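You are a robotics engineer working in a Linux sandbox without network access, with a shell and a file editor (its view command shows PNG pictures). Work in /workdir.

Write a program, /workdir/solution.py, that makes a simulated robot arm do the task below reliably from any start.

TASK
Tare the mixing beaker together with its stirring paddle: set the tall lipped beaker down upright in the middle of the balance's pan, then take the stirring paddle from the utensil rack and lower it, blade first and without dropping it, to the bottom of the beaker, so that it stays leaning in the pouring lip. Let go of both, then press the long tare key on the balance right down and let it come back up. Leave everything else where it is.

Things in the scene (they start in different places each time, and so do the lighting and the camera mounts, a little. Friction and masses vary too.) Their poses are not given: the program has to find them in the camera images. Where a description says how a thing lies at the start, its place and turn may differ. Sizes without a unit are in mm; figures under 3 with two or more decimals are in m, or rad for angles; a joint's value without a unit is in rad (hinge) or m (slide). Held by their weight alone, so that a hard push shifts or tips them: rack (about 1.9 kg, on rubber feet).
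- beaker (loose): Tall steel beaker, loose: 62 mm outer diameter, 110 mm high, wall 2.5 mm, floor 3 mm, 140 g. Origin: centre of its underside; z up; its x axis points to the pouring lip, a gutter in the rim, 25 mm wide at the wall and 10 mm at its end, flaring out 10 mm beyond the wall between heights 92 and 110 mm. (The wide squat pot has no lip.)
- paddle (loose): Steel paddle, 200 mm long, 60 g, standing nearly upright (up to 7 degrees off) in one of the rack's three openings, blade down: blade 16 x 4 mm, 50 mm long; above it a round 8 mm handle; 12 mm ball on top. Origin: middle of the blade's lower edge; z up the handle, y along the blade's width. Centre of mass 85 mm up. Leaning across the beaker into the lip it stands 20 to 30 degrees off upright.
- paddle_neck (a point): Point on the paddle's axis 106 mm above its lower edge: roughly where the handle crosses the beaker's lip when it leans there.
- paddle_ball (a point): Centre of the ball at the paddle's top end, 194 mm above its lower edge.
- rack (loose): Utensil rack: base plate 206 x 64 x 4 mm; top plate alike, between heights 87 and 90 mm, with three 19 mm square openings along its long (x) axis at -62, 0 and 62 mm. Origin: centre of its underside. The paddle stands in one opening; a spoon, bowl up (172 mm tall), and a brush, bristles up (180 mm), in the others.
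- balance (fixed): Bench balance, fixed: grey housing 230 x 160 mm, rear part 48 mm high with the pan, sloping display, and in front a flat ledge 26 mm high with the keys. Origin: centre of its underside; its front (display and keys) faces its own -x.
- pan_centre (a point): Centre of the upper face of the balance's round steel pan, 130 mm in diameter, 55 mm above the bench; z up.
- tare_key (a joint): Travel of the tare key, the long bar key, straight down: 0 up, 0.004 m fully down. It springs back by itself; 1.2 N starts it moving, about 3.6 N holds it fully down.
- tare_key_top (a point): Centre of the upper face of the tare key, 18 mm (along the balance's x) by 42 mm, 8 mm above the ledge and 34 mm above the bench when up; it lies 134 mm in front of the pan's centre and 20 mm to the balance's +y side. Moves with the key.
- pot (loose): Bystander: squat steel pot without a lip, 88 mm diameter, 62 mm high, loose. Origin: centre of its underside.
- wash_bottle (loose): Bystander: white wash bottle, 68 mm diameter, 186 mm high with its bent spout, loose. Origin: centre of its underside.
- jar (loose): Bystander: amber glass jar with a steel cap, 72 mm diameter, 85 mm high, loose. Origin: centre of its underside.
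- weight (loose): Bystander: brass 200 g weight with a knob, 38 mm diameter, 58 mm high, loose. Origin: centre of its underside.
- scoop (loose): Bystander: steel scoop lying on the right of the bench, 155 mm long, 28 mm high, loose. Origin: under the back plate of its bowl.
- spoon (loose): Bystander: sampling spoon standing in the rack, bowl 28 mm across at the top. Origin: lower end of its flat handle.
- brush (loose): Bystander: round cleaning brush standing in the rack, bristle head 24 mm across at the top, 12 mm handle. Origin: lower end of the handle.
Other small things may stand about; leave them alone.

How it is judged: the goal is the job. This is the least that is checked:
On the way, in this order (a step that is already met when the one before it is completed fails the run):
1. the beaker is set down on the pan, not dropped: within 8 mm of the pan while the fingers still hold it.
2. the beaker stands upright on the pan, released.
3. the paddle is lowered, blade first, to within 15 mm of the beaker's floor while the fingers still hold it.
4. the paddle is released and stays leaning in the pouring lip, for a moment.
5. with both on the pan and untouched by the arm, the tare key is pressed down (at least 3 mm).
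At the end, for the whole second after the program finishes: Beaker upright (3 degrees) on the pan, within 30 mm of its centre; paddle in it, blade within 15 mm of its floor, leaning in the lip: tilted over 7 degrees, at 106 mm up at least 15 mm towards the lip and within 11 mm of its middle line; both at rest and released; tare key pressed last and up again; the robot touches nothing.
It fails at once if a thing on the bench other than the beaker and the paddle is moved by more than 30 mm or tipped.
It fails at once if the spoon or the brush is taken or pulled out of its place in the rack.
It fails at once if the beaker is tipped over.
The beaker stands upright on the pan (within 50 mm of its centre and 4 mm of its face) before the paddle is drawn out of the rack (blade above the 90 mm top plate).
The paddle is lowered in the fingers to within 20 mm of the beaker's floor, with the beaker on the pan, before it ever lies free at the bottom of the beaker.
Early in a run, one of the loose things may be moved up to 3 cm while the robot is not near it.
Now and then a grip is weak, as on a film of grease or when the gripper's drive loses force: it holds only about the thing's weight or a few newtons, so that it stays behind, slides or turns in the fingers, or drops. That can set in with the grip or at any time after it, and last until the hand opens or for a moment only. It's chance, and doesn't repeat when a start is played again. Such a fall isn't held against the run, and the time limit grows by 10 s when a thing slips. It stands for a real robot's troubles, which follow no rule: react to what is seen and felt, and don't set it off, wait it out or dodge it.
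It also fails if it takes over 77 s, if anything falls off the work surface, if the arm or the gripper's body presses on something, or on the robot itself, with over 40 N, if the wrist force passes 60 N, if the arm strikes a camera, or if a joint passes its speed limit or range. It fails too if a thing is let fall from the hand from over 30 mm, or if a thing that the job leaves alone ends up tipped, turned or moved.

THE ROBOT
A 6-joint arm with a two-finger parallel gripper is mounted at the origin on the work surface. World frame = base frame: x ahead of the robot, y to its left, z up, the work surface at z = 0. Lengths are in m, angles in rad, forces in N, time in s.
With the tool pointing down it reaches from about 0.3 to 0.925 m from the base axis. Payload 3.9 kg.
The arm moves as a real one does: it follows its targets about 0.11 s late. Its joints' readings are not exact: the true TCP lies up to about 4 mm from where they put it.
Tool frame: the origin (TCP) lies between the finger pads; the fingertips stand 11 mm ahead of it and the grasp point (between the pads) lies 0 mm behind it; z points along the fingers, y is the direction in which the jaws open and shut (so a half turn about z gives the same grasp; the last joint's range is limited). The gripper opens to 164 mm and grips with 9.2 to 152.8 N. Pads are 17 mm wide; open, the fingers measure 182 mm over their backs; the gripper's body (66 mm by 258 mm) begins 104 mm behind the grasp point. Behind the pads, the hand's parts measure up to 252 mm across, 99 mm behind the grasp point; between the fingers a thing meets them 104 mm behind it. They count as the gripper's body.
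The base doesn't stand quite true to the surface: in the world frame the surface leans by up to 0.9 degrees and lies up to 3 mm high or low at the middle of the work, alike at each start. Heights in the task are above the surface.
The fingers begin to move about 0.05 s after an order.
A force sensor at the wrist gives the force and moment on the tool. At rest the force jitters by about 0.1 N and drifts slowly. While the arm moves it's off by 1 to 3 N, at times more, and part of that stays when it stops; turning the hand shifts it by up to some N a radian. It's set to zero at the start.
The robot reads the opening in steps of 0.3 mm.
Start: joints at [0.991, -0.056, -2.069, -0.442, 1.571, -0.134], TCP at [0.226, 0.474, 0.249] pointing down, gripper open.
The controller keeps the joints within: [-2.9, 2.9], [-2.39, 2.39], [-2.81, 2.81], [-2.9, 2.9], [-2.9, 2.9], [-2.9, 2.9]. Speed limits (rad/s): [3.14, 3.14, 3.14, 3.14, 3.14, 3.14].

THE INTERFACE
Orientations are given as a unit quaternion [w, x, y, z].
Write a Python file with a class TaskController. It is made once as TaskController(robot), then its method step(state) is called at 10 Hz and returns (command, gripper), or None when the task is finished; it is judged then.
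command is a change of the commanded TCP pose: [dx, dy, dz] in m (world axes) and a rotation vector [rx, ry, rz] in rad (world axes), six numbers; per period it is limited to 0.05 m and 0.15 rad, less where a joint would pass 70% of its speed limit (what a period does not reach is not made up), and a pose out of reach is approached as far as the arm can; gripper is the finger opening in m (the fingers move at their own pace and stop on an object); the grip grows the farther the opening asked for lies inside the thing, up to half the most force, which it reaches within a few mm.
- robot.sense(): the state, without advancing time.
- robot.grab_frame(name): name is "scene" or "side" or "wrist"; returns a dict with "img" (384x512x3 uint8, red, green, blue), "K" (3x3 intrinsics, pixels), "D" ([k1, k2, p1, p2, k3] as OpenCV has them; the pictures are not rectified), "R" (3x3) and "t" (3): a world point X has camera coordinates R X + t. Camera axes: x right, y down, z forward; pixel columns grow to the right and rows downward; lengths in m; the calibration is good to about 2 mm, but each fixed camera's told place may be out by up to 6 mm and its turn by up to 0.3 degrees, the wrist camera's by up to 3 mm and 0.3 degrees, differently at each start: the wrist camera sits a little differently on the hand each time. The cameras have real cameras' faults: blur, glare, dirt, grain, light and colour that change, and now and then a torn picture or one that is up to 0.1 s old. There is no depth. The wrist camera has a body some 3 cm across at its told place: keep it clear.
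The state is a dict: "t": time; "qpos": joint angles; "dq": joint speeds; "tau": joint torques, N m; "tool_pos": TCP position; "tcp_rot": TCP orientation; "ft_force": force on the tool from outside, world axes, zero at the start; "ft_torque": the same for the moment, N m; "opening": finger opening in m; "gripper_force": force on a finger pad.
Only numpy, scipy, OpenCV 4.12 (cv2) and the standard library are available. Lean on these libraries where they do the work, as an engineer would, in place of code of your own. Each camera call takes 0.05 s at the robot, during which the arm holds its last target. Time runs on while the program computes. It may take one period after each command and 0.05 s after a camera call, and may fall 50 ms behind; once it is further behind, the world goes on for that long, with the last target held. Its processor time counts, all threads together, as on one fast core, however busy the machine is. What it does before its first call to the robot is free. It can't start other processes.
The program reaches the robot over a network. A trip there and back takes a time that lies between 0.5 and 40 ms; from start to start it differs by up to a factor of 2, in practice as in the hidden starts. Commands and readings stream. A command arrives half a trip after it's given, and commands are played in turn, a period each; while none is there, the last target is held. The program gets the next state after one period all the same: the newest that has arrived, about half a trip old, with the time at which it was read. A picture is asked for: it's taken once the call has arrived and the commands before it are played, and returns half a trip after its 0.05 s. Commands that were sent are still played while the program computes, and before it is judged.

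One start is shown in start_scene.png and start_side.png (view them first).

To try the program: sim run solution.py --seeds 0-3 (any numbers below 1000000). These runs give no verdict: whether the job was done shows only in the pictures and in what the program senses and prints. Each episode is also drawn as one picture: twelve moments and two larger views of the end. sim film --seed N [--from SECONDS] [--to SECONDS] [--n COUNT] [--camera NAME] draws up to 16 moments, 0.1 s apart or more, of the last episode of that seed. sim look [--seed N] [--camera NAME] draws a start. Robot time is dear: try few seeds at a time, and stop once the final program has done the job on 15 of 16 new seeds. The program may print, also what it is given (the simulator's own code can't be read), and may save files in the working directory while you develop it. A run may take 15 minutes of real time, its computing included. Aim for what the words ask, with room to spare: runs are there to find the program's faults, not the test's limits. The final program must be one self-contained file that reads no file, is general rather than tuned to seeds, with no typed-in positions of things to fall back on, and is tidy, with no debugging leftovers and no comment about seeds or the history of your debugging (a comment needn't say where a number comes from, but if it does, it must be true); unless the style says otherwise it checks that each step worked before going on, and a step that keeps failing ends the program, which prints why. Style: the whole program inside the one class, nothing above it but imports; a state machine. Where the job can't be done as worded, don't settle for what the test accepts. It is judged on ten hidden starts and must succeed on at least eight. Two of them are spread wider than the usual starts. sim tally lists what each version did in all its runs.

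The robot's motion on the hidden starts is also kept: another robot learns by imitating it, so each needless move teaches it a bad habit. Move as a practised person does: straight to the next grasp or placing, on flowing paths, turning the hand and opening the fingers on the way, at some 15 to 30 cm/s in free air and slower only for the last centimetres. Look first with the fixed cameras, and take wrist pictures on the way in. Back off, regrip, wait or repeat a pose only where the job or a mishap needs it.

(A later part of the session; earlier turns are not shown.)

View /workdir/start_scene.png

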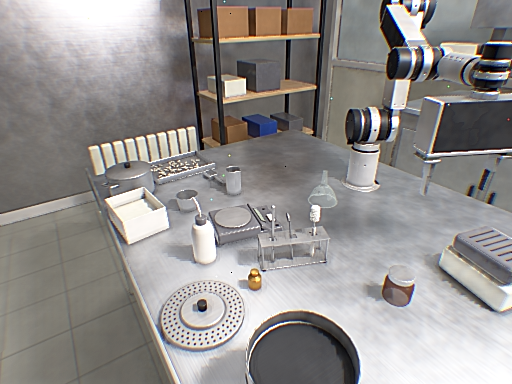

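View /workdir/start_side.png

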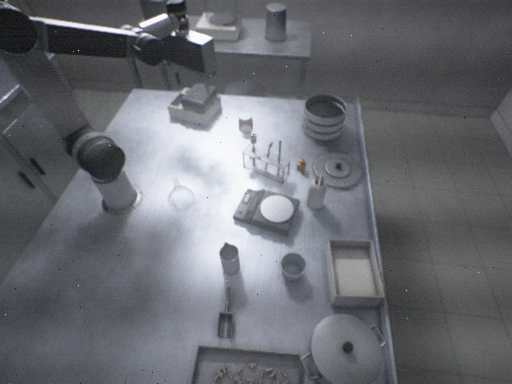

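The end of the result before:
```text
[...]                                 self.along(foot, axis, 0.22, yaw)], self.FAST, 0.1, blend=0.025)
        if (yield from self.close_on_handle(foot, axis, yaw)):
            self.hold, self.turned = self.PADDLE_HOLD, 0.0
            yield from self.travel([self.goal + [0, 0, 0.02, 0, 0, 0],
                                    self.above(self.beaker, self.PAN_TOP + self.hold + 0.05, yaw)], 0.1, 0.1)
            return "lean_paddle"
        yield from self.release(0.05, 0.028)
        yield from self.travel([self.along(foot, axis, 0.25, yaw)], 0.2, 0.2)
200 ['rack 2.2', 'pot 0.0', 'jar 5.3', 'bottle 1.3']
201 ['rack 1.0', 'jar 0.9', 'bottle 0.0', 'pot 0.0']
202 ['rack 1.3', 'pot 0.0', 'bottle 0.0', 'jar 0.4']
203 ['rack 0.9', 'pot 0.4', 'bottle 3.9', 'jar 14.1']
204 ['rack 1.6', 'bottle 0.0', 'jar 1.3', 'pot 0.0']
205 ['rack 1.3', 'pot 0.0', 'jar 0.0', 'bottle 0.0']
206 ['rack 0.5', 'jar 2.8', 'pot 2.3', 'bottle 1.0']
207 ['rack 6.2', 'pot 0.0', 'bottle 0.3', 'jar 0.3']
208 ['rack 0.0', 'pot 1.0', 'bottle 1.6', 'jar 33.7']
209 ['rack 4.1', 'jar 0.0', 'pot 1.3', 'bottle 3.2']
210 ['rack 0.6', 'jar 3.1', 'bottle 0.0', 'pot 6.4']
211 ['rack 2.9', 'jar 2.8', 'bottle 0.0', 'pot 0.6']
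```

```bash
cd /workdir && awk 'length>120{print FILENAME": "FNR": "length}' solution.py; sed -n 345,830p solution.py
```

```bash
cd /workdir && cat dev/go.py; cat dev/sum.py; ls dev data | head -100; sim tally
```

```text
solution.py: 398: 121
solution.py: 688: 122
        yield from self.travel([self.along(foot, axis, 0.25, yaw)], 0.2, 0.2)
        return self.retry("check_lean", "the fingers did not close on the paddle")

    # ------------------------------------------------------------------ planning

    def obstacles(self):
        """Upright cylinders [x, y, radius, top] that the hand and the carried beaker must miss."""
        sizes = {"pot": (0.044, 0.062), "jar": (0.036, 0.085), "bottle": (0.034, 0.186)}
        things = [[*pose[:2], *sizes[name]] for name, pose in self.cans.items() if name in sizes]
        return np.array(things + [[*self.opening_centre(slot)[:2], 0.028, 0.2] for slot in self.SLOTS])

    def clearance(self, poses, obstacles):
        """For each pose of the hand, the least gap between the gripper's body and the obstacles."""
        points = np.concatenate([np.c_[obstacles[:, :2], obstacles[:, 3] - drop] for drop in (0.015, 0.04, 0.065)])
        local = (points - poses[:, None, :3]) @ self.attitude(poses).as_matrix()
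        outside = np.maximum(np.abs(local - [0, 0, -0.2]) - [0.033, 0.129, 0.101], 0)
        return (np.linalg.norm(outside, axis=2) - np.tile(obstacles[:, 2], 3)).min(1)

    def beaker_yaws(self, grasp=None):
        """The hand's yaw for gripping the beaker and for setting it down, with the least turning.

        The jaws keep clear of the lip, and the lip ends up towards a side of the balance, where
        the leaning paddle is out of the way of the key."""
        turns = np.radians(np.arange(-140, 141, 4))
        grasps = np.arctan2(self.beaker[1], self.beaker[0]) + turns if grasp is None else np.array([grasp])
        places = np.arctan2(self.balance[1], self.balance[0]) + turns
        poses = np.array([self.above(self.beaker, self.beaker[2] + self.BEAKER_HOLD, yaw) for yaw in grasps])
        lip_in_hand = self.beaker[3] - grasps
        gripping = (np.abs(grasps - self.goal[5]) + 20 * np.maximum(np.abs(np.sin(lip_in_hand)) - 0.5, 0)
                    + 100 * np.maximum(0.01 - self.clearance(poses, self.obstacles()), 0))
        lip_on_pan = places + lip_in_hand[:, None] - self.balance[3]
        cost = (gripping[:, None] + np.abs(places - grasps[:, None]) + np.abs(places - self.rack[3])
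                + 20 * np.maximum(np.abs(np.cos(lip_on_pan)) - 0.3, 0))
        i, j = np.unravel_index(cost.argmin(), cost.shape)
        return grasps[i], places[j]

    def jaws_along(self, direction):
        """The yaw over the balance in which the jaws open along a direction, well inside the wrist's range."""
        outward = np.arctan2(self.balance[1], self.balance[0])
        return outward + self.wrap(2 * (direction + np.pi / 2 - outward)) / 2

    def round_base(self, pose):
        """The way to a pose, bowed outwards if the straight one passes too near the robot's base."""
        chord = np.linspace(self.goal, pose, 21)
        nearest = chord[np.hypot(chord[:, 0], chord[:, 1]).argmin()]
        radius = np.hypot(*nearest[:2])
        if radius > 0.33 or self.apart(nearest, pose) < 0.15 or self.apart(nearest, self.goal) < 0.15:
            return [pose]
        return [np.r_[nearest[:2] * 0.38 / radius, nearest[2:]], pose]

    def carrying_height(self):
        """Height of the beaker's underside on its way to the pan, with room for it to slide down."""
        way = np.linspace(self.beaker[:2], self.balance[:2], 30)
        tops = [top for x, y, radius, top in self.obstacles() if self.apart(way, np.array([x, y])).min() < radius + 0.05]
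        return max([self.PAN_TOP, *tops]) + 0.035

    def plan_press(self):
        """The pose in which the fingertips touch the key, turned or tilted if the rack is close."""
        key = self.balance[:3] + Rotation.from_euler("z", self.balance[3]).apply(self.KEY)
        ball = self.beaker[:3] + 0.065 * self.heading(self.beaker[3])
        obstacles = np.vstack([self.obstacles(), [*self.beaker[:2], 0.035, 0.18], [*ball[:2], 0.015, 0.24]])
        options = self.lattice([0, 0], (0.45, 0.45), (0.15, 0.15))
        poses = np.array([[*key[:2], key[2] + 0.011 * np.cos(roll) + 0.007 * abs(np.sin(roll)),
                           *roll * self.heading(self.balance[3] + turn)[:2], self.balance[3] + turn]
                          for turn, roll in options])
        cost = np.abs(options) @ [1, 2.1] + 200 * np.maximum(0.015 - self.clearance(poses, obstacles), 0)
        return poses[cost.argmin()]

    def opening_centre(self, slot=None):
        return self.rack[:3] + (self.slot if slot is None else slot) * self.heading(self.rack[3])

    def paddle_in_rack(self):
        rots, feet = self.standing(self.rack, self.slot, self.ball)
        return feet[0], rots[0, :, 2]

    def holding(self, height, inward, tilt, yaw):
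        """The hand's pose for a paddle tilted to the lip, its blade `height` above the beaker's floor
        and `inward` from its centre, away from the lip."""
        lip = self.heading(self.beaker[3])
        foot = self.beaker[:3] + (0.003 + height) * self.UP - inward * lip
        pose = self.along(foot, np.sin(tilt) * lip + np.cos(tilt) * self.UP, self.hold, yaw)
        pose[3:5] += self.turned * self.heading(yaw + np.pi / 2)[:2]
        return pose

    def in_lip(self):
        foot, axis = self.paddle
        neck = foot + 0.106 * axis - self.beaker[:3]
        forward, sideways = (neck @ self.heading(self.beaker[3] + turn) for turn in (0, np.pi / 2))
        return axis[2] < np.cos(np.radians(14)) and forward > 0.018 and abs(sideways) < 0.011

    # ------------------------------------------------------------------ moving and feeling

    def command(self):
        """The step to the mean of the last goals, which rounds off every change of speed."""
        self.recent.append(self.goal)
        before, self.sent = self.sent, np.mean(self.recent, 0)
        turn = (self.attitude(self.sent) * self.attitude(before).inv()).as_rotvec()
        return np.r_[self.BENCH_TURN @ (self.sent - before)[:3], self.BENCH_TURN @ turn]

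    def travel(self, poses, cruise, arrive, until=None, blend=0.15):
        """Moves on a spline to the last pose, cutting the corners at the others within about twice
        `blend`. Returns whether `until` ended the move."""
        knots = [self.goal]
        for i, (a, b) in enumerate(itertools.pairwise([self.goal, *poses])):
            share = 2 * blend / max(np.linalg.norm(b[:3] - a[:3]), 1e-9)
            after_corner, before_corner = i > 0, i < len(poses) - 1
            if share * (after_corner + before_corner) < 1:
                knots += [a + share * (b - a)] * after_corner + [b + share * (a - b)] * before_corner
            knots.append(b)
        degree = min(len(knots) - 1, 2)
        breaks = np.r_[[0] * degree, np.linspace(0, 1, len(knots) - degree + 1), [1] * degree]
        path = BSpline(breaks, np.array(knots), degree)(np.linspace(0, 1, 200))
        moves = np.diff(path, axis=0)
        lengths, turns = np.linalg.norm(moves[:, :3], axis=1), np.linalg.norm(moves[:, 3:], axis=1)
        pace = np.minimum(cruise, np.sqrt(arrive ** 2 + 2 * self.BRAKING * np.cumsum(lengths[::-1])[::-1]))
        times = np.r_[0, np.cumsum(np.maximum(lengths / pace, turns / self.TURN_RATE))]
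        ticks = max(1, int(np.ceil(times[-1] / self.PERIOD - 0.1)))
        for t in np.arange(1, ticks + 1) / ticks * times[-1]:
            self.goal = np.array([np.interp(t, times, column) for column in path.T])
            yield
            if until and until():
                return True
        return False

    def pause(self, ticks, until=None):
        for _ in range(ticks):
            if until and until():
                return
            yield

    def halt(self):
        """Stops where the hand is, which takes off any force that it presses with."""
        self.goal = np.r_[self.tcp, self.sent[3:]]
        self.recent.extend([self.goal] * self.recent.maxlen)

    def feeler(self, limit, settle=2):
        """A test for the upward force having changed by `limit` from its level in the first periods."""
        level = [self.now["ft_force"][2]]

        def felt():
            force = self.now["ft_force"][2]
            change = (force - np.median(level)) / limit
            if len(level) <= settle:
                level.append(force)
                return change > 1 + 3 / abs(limit)
            return change > 1
        return felt

    def lower(self, path, depth, creep, limit):
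        """Lowers the held thing along `path`, then creeps down by up to `depth` until it touches.
        A bump more than EARLY above the path's end, or the loss of the thing, stops it at once."""
        def until(felt):
            return lambda: felt() or self.empty()
        if (yield from self.travel(path, 0.14, 0.02, until(self.feeler(7)))):
            self.halt()
            if self.empty() or self.goal[2] > path[-1][2] + self.EARLY:
                return
            yield from self.travel([self.goal + [0, 0, 0.003, 0, 0, 0]], 0.03, 0.03)    # ease off and make sure
            yield from self.pause(2)
        bottom = path[-1] - [0, 0, depth, 0, 0, 0]
        yield from self.travel([bottom], creep, creep, until(self.feeler(limit, 4)))
        self.halt()

    def grip(self, width, jaws):
        """Closes on a thing of that width, afresh if the grip is weak. Returns whether it is held."""
        for _ in range(self.TRIES):
            self.jaws = jaws
            last = np.inf
            for _ in range(12):
                yield
                if abs(self.now["opening"] - last) < 0.0005:
                    break
                last = self.now["opening"]
            if self.empty() or abs(last - width) > 0.002:
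                return False
            if not self.weak():
                return True
            print("The grip is weak; gripping afresh.")
            yield from self.release(width + 0.014, width + 0.01)
        return False

    def close_on_handle(self, foot, axis, yaw, look=None):
        """Slides the open jaws down past the ball and grips the handle. Returns whether it is held."""
        path = [self.along(foot, axis, height, yaw) for height in (0.203, self.PADDLE_HOLD)]
        if (yield from self.travel(path, 0.15, 0.05, self.feeler(8))):
            self.halt()
            return False
        self.jaws = 0.03
        yield from self.pause(3)
        self.jaws = self.HANDLE_JAWS
        if look:
            look(self.look_wrist())
        return (yield from self.grip(self.HANDLE_WIDTH, self.HANDLE_JAWS))

    def release(self, opening, clear):
        self.jaws = opening
        yield from self.pause(10, lambda: self.now["opening"] > clear)

    def weak(self):
        return self.now["gripper_force"] < self.WEAK_GRIP

    def empty(self):
        return self.now["gripper_force"] < 0.05 and self.now["opening"] < self.jaws + 0.0005

    # ------------------------------------------------------------------ finding things

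    def bench_spots(self, step, taken=()):
        """A grid of poses over the part of the bench within reach, but for the circles that are taken."""
        spots = self.lattice([0.56, 0, 0, 0], (0.3, 0.54, 0, 0), (step, step, 0, 0))
        reach = np.hypot(spots[:, 0], spots[:, 1])
        keep = (reach > 0.31) & (reach < 0.9)
        for pose, radius in taken:
            keep &= self.apart(spots, pose) > radius
        return spots[keep]

    def candidates(self, name, views, spots, yaws=(0.0,), count=4):
        """The places where a model best fits both fixed cameras' pictures, the best first."""
        model, found = self.models[name], []
        table = np.array([sum(self.match(model, turn, spots[:, :3], view, "soft") for view in views)
                          for turn in Rotation.from_euler("z", yaws).as_matrix()])
        spots, values = np.c_[spots[:, :3], np.array(yaws)[table.argmax(0)]], table.max(0)
        for _ in range(count):
            spot = spots[values.argmax()]
            values[self.apart(spots, spot) < 0.025] = -np.inf
            trials = self.lattice(spot, (0.008, 0.008, 0, 0.105 * (len(yaws) > 1)), (0.002, 0.002, 0, 0.035))
            each = np.array([self.match(model, *self.upright(trials), view).reshape(9, 9, -1) for view in views])
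            each = 0.7 * maximum_filter(each, (1, 5, 5, 1)) + 0.3 * each        # the cameras disagree by some mm
            total = (0.7 * each.mean(0) + 0.3 * each.min(0)).ravel()
            found.append(SimpleNamespace(name=name, score=total.max(), pose=trials[total.argmax()]))
        return sorted(found, key=lambda c: -c.score)

    def find_cans(self, views):
        """The round things by name. They compete for the places, so that none is taken for another."""
        spots, cans = self.bench_spots(0.008, self.empty_spots), {}
        found = [c for name in ("beaker", "jar", "pot", "bottle") for c in self.candidates(name, views, spots)]
        for c in sorted(found, key=lambda c: -c.score):
            if c.score > 0.28 and c.name not in cans and all(self.apart(c.pose, p) > 0.06 for p in cans.values()):
                cans[c.name] = c.pose
        return cans

    def adopt_rack(self):
        """Takes the best remaining candidate for the rack."""
        self.rack = self.racks[0]
        self.rack_views = [(view, self.fit(self.models["rack"], self.rack, view, 0.009, 0.04)[0])
                           for view in self.fixed_views]
        self.choose_slot()

    def see_balance(self, view, model, turn=0.0):
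        pose, evidence = self.fit(self.models[model], self.balance, view, 0.015, turn, par=0.4)
        if evidence > 0.02:
            self.balance = pose

    def see_beaker(self, view, reach, slack=0.0):
        """Whether the beaker is seen. Its pose is kept if the picture agrees with it within `slack`."""
        pose, evidence = self.fit(self.models["mouth"], self.beaker, view, reach, par=0.4)
        if evidence > 0.02 and self.apart(pose, self.beaker) >= slack:
            self.beaker = pose
        return evidence > 0.02

    def see_lip(self, pose, view, weight=1):
        """Adds a picture's votes for the lip's direction. Returns its vote for the one that leads."""
        trials = self.upright(np.c_[np.tile(pose[:3], (len(self.LIP_YAWS), 1)), self.LIP_YAWS])
        votes = self.match(self.models["lip"], *trials, view) - 0.5 * self.match(self.models["lip_gap"], *trials, view)
        votes = (votes - 0.15) * (self.project(self.models["lip"], *trials, view)[1].max(1) < view.rows)
        self.lips = self.lips + weight * votes
        self.beaker[3] = self.LIP_YAWS[self.lips.argmax()]
        return votes[self.lips.argmax()]

    def see_rack(self, view, reach):
        """Fits the top plate together with those edges below it that it does not hide."""
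        pose, below = self.rack, self.models["rack_base"]
        for span in (reach, 0.003):
            eye = Rotation.from_euler("z", -pose[3]).apply(-view.R.T @ view.t - pose[:3])
            through = below[:, :2] + (eye[:2] - below[:, :2]) * (0.09 - below[:, 2:3]) / (eye[2] - below[:, 2:3])
            model = np.vstack([self.models["plate"], below[(np.abs(through) > [0.106, 0.035]).any(1)]])
            pose, evidence = self.fit(model, pose, view, span, 0.08 * (span > 0.005) + 0.01, par=0.22)
        if evidence > 0.01:
            self.rack = pose
            self.rack_views.append((view, pose))
        return evidence > 0.01

    def standing(self, rack, slot, tops):
        """Poses of a utensil in an opening, for offsets of its top from the opening's axis."""
        tops = np.atleast_2d(tops)
        necks = np.clip(0.44 * tops, -0.0055, 0.0055)
        turn = Rotation.from_euler("z", rack[3])
        neck, top = (turn.apply(np.c_[xy + [slot, 0], np.full(len(xy), z)]) + rack[:3]
                     for xy, z in ((necks, 0.0885), (tops, 0.198)))
        rots = self.pointing(top - neck)
        return rots, top - 0.194 * rots[:, :, 2]

    def utensil_evidence(self, name, slot, tops):
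        """What all pictures of the rack say for these leans, a small lean being the likelier."""
        return sum(self.match(self.models[name], *self.standing(rack, slot, tops), view, par=0.3)
                   for view, rack in self.rack_views) - 8 * np.linalg.norm(tops, axis=1)

    def choose_slot(self):
        """Decides from all pictures of the rack which openings hold the paddle and the brush."""
        tops = self.lattice([0, 0], (0.018, 0.018), (0.002, 0.002))
        paddle = [self.utensil_evidence("paddle", slot, tops) for slot in self.SLOTS]
        brush = [self.utensil_evidence("brush", slot, tops[::2]).max() for slot in self.SLOTS]
        _, i = max((paddle[i].max() + brush[j], i) for i, j in itertools.permutations(range(3), 2))
        self.slot, self.ball = self.SLOTS[i], tops[paddle[i].argmax()]

    def see_ball(self, view):
        """Finds the paddle's ball in a wrist picture, leaving out the rack's own edges."""
        u, v, *_ = self.project(self.models["plate"], *self.upright(self.rack), view)
        keep = np.ones(view.edges.shape[:2], np.uint8)
        for column, row in zip(u[0], v[0]):
            cv2.circle(keep, (round(column), round(row)), 2, 0, -1)
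        view = self.altered(view, edges=view.edges * keep[..., None], sharp=view.sharp * keep[..., None])
        handle = self.models["handle"]

        def score(field):
            return lambda tops: self.match(handle, *self.standing(self.rack, self.slot, tops), view, field)
        tops = self.lattice([0, 0], (0.021, 0.021), (0.001, 0.001))
        rough = score("edges")(tops) + 0.5 * self.utensil_evidence("paddle", self.slot, tops)
        top = self.climb(score("sharp"), tops[rough.argmax()], (0.0005, 0.0005), 2)
        seen = score("edges")(top)[0] > 0.3
        if seen:
            self.ball = top
        return seen

    def see_leaning(self, views):
        """Fits the paddle in the beaker, by where it stands and where it passes the rim. Returns the evidence."""
        def poses(trials):
            trials = np.atleast_2d(trials)
            feet, necks = (self.beaker[:3] + np.c_[xy, np.full(len(xy), z)]
                           for xy, z in ((trials[:, :2], 0.004), (trials[:, 2:], 0.11)))
            return self.pointing(necks - feet), feet

        def score(field):
            def of(trials):
                total, model = 0, self.models["handle"]
                for view in views:      # a handle that is long in the picture is the better evidence
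                    u, v, *_ = self.project(model[[0, -1]], *poses(trials), view)
                    length = np.hypot(u[:, 0] - u[:, 1], v[:, 0] - v[:, 1])
                    total = total + self.match(model, *poses(trials), view, field, 0.2) * np.sqrt(length / 50)
                return total
            return of
        feet = self.lattice([0, 0], (0.027, 0.027), (0.003, 0.003))
        feet = feet[np.linalg.norm(feet, axis=1) < 0.027]
        necks = ([0.024 * self.heading(self.beaker[3] + turn)[:2] for turn in np.radians(np.arange(20, 341, 8))]
                 + [r * self.heading(self.beaker[3] + turn)[:2] for r in (0.03, 0.034) for turn in np.arange(-3, 4) / 12])
        trials = np.c_[np.repeat(feet, len(necks), 0), np.tile(necks, (len(feet), 1))]
        starts = trials[np.argsort(score("soft")(trials))[-100:]]
        best = self.climb(score("edges"), starts[score("edges")(starts).argmax()], [0.001] * 4, 2)
        rots, feet = poses(best)
        self.paddle = feet[0], rots[0, :, 2]
        return score("edges")(best)[0]

    # ------------------------------------------------------------------ pictures and matching

    def look_fixed(self, name):
        return self.make_view([self.robot.grab_frame(name) for _ in range(2)])

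    def look_aligned(self, name):
        """A fixed camera's picture, its place corrected to agree with the wrist camera on the balance."""
        view = self.look_fixed(name)
        pose, evidence = self.fit(self.models["balance"], self.balance, view, 0.012, par=0.25)
        if evidence > 0:
            view.t = view.t + view.R @ (pose - self.balance)[:3]
        return view

    def look_wrist(self):
        """A wrist picture, its camera's place corrected by where the fingertips are seen."""
        view = self.make_view([self.robot.grab_frame("wrist")], wrist=True)
        opening = self.robot.sense()["opening"]
        if self.mount is None:
            self.mount = view.R @ self.tool, view.R @ self.tcp + view.t
        turn, tcp = self.mount
        if opening > 0.03 and abs(opening - self.now["opening"]) < 0.001:
            told = self.altered(view, R=turn, t=tcp, rows=230)
            self.mount_votes += self.match(self.fingertips(opening), np.eye(3), self.mount_shifts, told, "sharp")
        view.t = view.t + turn @ (self.mount_shifts[self.mount_votes.argmax()] + self.TIP_BIAS)
        return view

    def make_view(self, frames, wrist=False):
        """A camera's pose and fields of edge direction (as doubled angles), evened out for contrast."""
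        frame = frames[-1]
        img = np.mean([f["img"][:232 if wrist else None] for f in frames], 0, dtype=np.float32)
        around = np.array([[1, 1, 1], [1, 0, 1], [1, 1, 1]], np.uint8)
        img = np.clip(img, cv2.erode(img, around) - 10, cv2.dilate(img, around) + 10)       # stuck pixels
        if np.any(frame["D"]):
            img = cv2.undistort(img, frame["K"], frame["D"])
        log = cv2.GaussianBlur(np.log(img + 20), (0, 0), 0.5)
        gx, gy = (cv2.Scharr(log, cv2.CV_32F, *order, scale=1 / 32) for order in ((1, 0), (0, 1)))
        xx, yy, xy = (cv2.transform(p, np.full((1, 3), 1 / 3)) for p in (gx * gx, gy * gy, gx * gy))
        tensor = cv2.GaussianBlur(cv2.merge([xx - yy, 2 * xy, xx + yy]), (0, 0), 0.6 if wrist else 0.8)
        direction, power = tensor[..., :2], tensor[..., 2:]
        power = power + 3 * np.median(power[::3, ::3]) + 0.008 ** 2
        edges = direction / power
        return SimpleNamespace(
            K=frame["K"], R=frame["R"] @ self.BENCH_TURN, t=frame["R"] @ self.BENCH_ORIGIN + frame["t"],
            rows=214 if wrist else len(img),        # the gripper's body fills the wrist picture below this row
            edges=edges, soft=cv2.GaussianBlur(edges, (0, 0), 1.3), sharp=edges * (100 * power) ** 0.25)

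    @staticmethod
    def altered(view, **changes):
        return SimpleNamespace(**{**vars(view), **changes})

    @staticmethod
    def project(model, rots, origins, view):
        """Pixel, direction and weight of each of a model's points, for each pose."""
        turn = (view.R @ rots).astype(np.float32).reshape(-1, 3, 3).transpose(1, 0, 2)
        shift = (origins @ view.R.T + view.t).astype(np.float32).T[:, :, None]
        x, y, z = turn @ model[:, :3].T + shift
        tx, ty, tz = turn @ model[:, 3:6].T
        nx, ny, nz = turn @ model[:, 6:9].T
        facing = x * nx + y * ny + z * nz <= 0
        x, y = x / z, y / z
        dx, dy = tx - x * tz, ty - y * tz
        length = np.sqrt(dx * dx + dy * dy + 1e-9)
        dx, dy = dx / length, dy / length
        if model[:, 9].any():
            out = model[:, 9] / z * np.sqrt(1 + (x * dy - y * dx) ** 2)
            x, y = x - out * dy, y + out * dx
        K = view.K.astype(np.float32)
        return x * K[0, 0] + K[0, 2], y * K[1, 1] + K[1, 2], dx, dy, facing * np.minimum(2 * length, 1)

    def match(self, model, rots, origins, view, field="edges", par=0.0):
        """For each pose, how much better than `par` the model lies along edges. Hidden points count 0."""
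        scores = []
        for i in range(0, len(origins), 500):
            part = slice(i, i + 500)
            u, v, dx, dy, weight = self.project(model, rots if rots.ndim == 2 else rots[part], origins[part], view)
            edge = cv2.remap(getattr(view, field), u, v, cv2.INTER_LINEAR)
            agreement = edge[..., 0] * (dy * dy - dx * dx) - 2 * edge[..., 1] * dx * dy - par
            scores.append((agreement * weight * (v < view.rows)).sum(1) / (weight.sum(1) + 1e-6))
        return np.concatenate(scores)

    def fit(self, model, guess, view, reach, turn=0.0, par=0.0):
        """The best upright pose within `reach` and `turn` of a guess, and the evidence for it."""
        def score(field):
            return lambda poses: self.match(model, *self.upright(poses), view, field, par)
        trials = self.lattice(guess, (reach, reach, 0, turn), (0.003, 0.003, 0, 0.04))
        rough = self.match(model[::2], *self.upright(trials), view, "soft", par / 2)
        trials = np.vstack([self.lattice(trials[i], (0.001, 0.001, 0, 0.02 * (turn > 0)), (0.001, 0.001, 0, 0.02))
                            for i in np.argsort(rough)[-12:]])
        pose = trials[score("edges")(trials).argmax()]
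        pose = self.climb(score("sharp"), pose, (0.0005, 0.0005, 0, 0.005 * (turn > 0)), 2)
        return pose, score("edges")(pose)[0]

    def climb(self, score, start, steps, rounds):
        """Pattern search; `score` rates all neighbours at once."""
        best, steps = np.array(start, float), np.array(steps, float)
        for _ in range(rounds):
            for _ in range(4):
                trials = self.lattice(best, steps, steps)
                top = score(trials).argmax()
                best = trials[top]
                if top == len(trials) // 2:
                    break
            steps = steps / 2
        return best

    # ------------------------------------------------------------------ wire models
    # Sizes are given in mm. A row is a point, its edge's direction, the side that must face the
    # camera (or zeros), and how far the outline of a round part lies from the point.

    def build_models(self):
        line, ring, box, rod = self.line, self.ring, self.box, self.rod

        def can(radius, height):
            return ring(radius - 1, height, 20) + rod(radius, 5, height - 5, 12) + ring(radius, 0, 16, 1)
        ball = [[0, 0, 0.194, np.cos(a), np.sin(a), 0, 0, 0, 0, 0.006] for a in np.arange(16) * np.pi / 8]
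        posts = [row for x in (-99, 99) for y in (-28, 28) for row in line((x, y, 5), (x, y, 85), 20)]
        stems = [row for x in (-62, 0, 62) for row in line((x, 0, 95), (x, 0, 170), 20)]
        holes = [row for x in (-62, 0, 62) for row in box(x - 9.5, x + 9.5, -9.5, 9.5, 89, 5)]
        lip = [row for side in (-1, 1) for row in line((29, 12 * side, 110), (40, 4.5 * side, 110), 3)]
        housing = (box(-152, 78, -80, 80, 3, 20, 1) + line((-152, -80, 26), (-152, 80, 26), 20)
                   + line((-70, 80, 48), (78, 80, 48), 20) + line((-70, -80, 48), (78, -80, 48), 20)
                   + line((78, -80, 48), (78, 80, 48), 20))
        models = dict(
            beaker=can(31, 110), pot=can(44, 62), jar=can(36, 85),
            bottle=rod(34, 5, 110, 12) + ring(34, 0, 16, 1) + rod(14, 135, 155, 10) + ring(14, 155, 8),
            mouth=ring(31, 110, 36) + ring(28.5, 110, 36) + ring(28.5, 3, 24, -1),
            lip=lip + line((41, -3, 110), (41, 3, 110), 3),
            lip_gap=ring(30, 110, 5, span=(-14, 14)),
            pan=ring(65, 55, 30),
            pan_and_key=ring(65, 55, 48) + box(-143, -125, -1, 41, 34, 3),
            balance=ring(65, 55, 48) + box(-143, -125, -1, 41, 34, 5) + housing,
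            rack=box(-103, 103, -32, 32, 89, 20) + box(-103, 103, -32, 32, 3, 20, 1) + posts + stems,
            plate=box(-103, 103, -32, 32, 89.5, 6) + holes,
            rack_base=box(-103, 103, -32, 32, 3, 8) + posts,
            handle=rod(4, 115, 186, 6) + ball,
```

```text
import subprocess,sys,re,os,pickle
src=open('/workdir/solution.py').read()
extra=open(sys.argv[2]).read() if len(sys.argv)>2 else ''
open('/workdir/dev/logged.py','w').write(src+extra+open('/workdir/dev/logtail.py').read())
out=subprocess.run(['sim','run','dev/logged.py','--seeds',sys.argv[1]],capture_output=True,text=True,cwd='/workdir')
t=out.stdout+out.stderr
for blk in re.split(r'(?m)^(?=seed \d+:)',t):
    print(re.sub(r'\(forces smoothed.*?limit\)','',blk).rstrip())
    m=re.match(r'seed (\d+):.*?TAG (\d+)',blk,re.S)
    if m:
        p=f'/workdir/data/r{m[1]}.pkl'; os.rename(f'/workdir/data/run_{m[2]}.pkl',p)
        if not os.environ.get('Q'): print('\n'.join('      '+n for n in pickle.load(open(p,'rb'))['notes']))
import pickle,sys,numpy as np,cv2,itertools
a,b=map(int,sys.argv[1].split('-')); ims=[]
for s in range(a,b+1):
    d=pickle.load(open(f'/workdir/data/r{s}.pkl','rb')); N=[n.split(None,1)[1] for n in d['notes']]
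    g=lambda k:[n for n in N if n.startswith(k)]
    last=lambda n:float(n.split()[-1])
    weak=[(l['state'][:5],round(l['t'],1),round(l['gripper_force'],1)) for l in d['log'] if l['state'] in('place_beaker','draw_paddle','lean_paddle') and l['jaws']<l['opening']+.0002 and l['jaws'] in(.0614,.0066) and l['gripper_force']<15]
    print(s,'bk',[round(last(n),2) for n in g('beaker')],'lip',[(n.split()[1],round(last(n),2)) for n in g('lip')[2:]],'bal',[round(last(n),2) for n in g('balance')],'rk',[round(float(n.split(']')[1].split()[0]),2) for n in g('rack')],g('ball'))
    print('    ',g('slot'),g('leaning'),weak[:1],len(weak))
    f=d['fr'][-1]; im=f['img'][0:220,90:440,::-1].astype(float); im=np.clip(im*130/im.mean(),0,255).astype(np.uint8)
    im=cv2.resize(im,None,fx=1.4,fy=1.4,interpolation=cv2.INTER_CUBIC); cv2.putText(im,str(s),(4,294),0,.7,(0,0,255),2); ims.append(im)
while len(ims)%4: ims.append(ims[0]*0)
cv2.imwrite('/workdir/pics/z.png',np.vstack([np.hstack(ims[i:i+4]) for i in range(0,len(ims),4)]))
data:
coarse.pk
fly10.pkl
fly8.pkl
fly9.pkl
r10.pkl
r100.pkl
r101.pkl
r102.pkl
r103.pkl
r104.pkl
r105.pkl
r11.pkl
r12.pkl
r13.pkl
r18.pkl
r19.pkl
r20.pkl
r200.pkl
r201.pkl
r202.pkl
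r203.pkl
r204.pkl
r205.pkl
r206.pkl
r207.pkl
r208.pkl
r209.pkl
r21.pkl
r210.pkl
r211.pkl
r8.pkl
r9.pkl
s000.pkl
s001.pkl
s002.pkl
s003.pkl
s004.pkl
s005.pkl
s006.pkl
s007.pkl
s008.pkl
s009.pkl
s010.pkl
s011.pkl
s012.pkl
s013.pkl
s014.pkl
s015.pkl
s016.pkl
s017.pkl
s018.pkl
s019.pkl
s020.pkl
s021.pkl
s022.pkl
s023.pkl

dev:
ctl.py
fly.py
fr.py
fr2.py
go.py
grab.log
grab.py
grips.py
logged.py
logtail.py
off.py
p0.py
sum.py
t1.py
t2.py
t3.py
t4.py
t5.py
t6.py
t7.py
t8.py
t9.py
trace.py
vis.py
x_inj.py
x_inj2.py
x_pad.py
x_snag.py
versions 1-5: 34 runs
version 6, dev/logged.py: 2 runs, on seeds 19-20; peak wrist force 12 N, highest fall 0 mm, largest shift of a thing to be left alone 1 mm
version 7, dev/logged.py: 4 runs, on seeds 18-21; peak wrist force 13 N, highest fall 0 mm, largest shift of a thing to be left alone 0 mm
version 8, dev/logged.py: 1 runs, on seeds 19; peak wrist force 2 N, highest fall 0 mm, largest shift of a thing to be left alone 0 mm
version 9, dev/logged.py: 4 runs, on seeds 18-21; peak wrist force 21 N, highest fall 0 mm, largest shift of a thing to be left alone 0 mm
version 10, dev/logged.py: 6 runs, on seeds 100-105; peak wrist force 20 N, highest fall 0 mm, largest shift of a thing to be left alone 0 mm
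version 11, dev/logged.py: 2 runs, on seeds 101-102; peak wrist force 31 N, highest fall 14 mm, largest shift of a thing to be left alone 0 mm
version 12, dev/logged.py: 1 runs, on seeds 105; peak wrist force 17 N, highest fall 36 mm, largest shift of a thing to be left alone 0 mm
version 13, dev/logged.py: 1 runs, on seeds 101; peak wrist force 32 N, highest fall 0 mm, largest shift of a thing to be left alone 0 mm
version 14, dev/logged.py: 1 runs, on seeds 105; peak wrist force 17 N, highest fall 28 mm, largest shift of a thing to be left alone 0 mm
version 15, dev/logged.py: 1 runs, on seeds 105; peak wrist force 18 N, highest fall 60 mm, largest shift of a thing to be left alone 0 mm
version 16, dev/logged.py: 12 runs, on seeds 200-211; peak wrist force 21 N, highest fall 0 mm, largest shift of a thing to be left alone 0 mm
version 17, dev/logged.py: 2 runs, on seeds 104-105; peak wrist force 31 N, highest fall 0 mm, largest shift of a thing to be left alone 0 mm
The program as it stands hasn't run.
```

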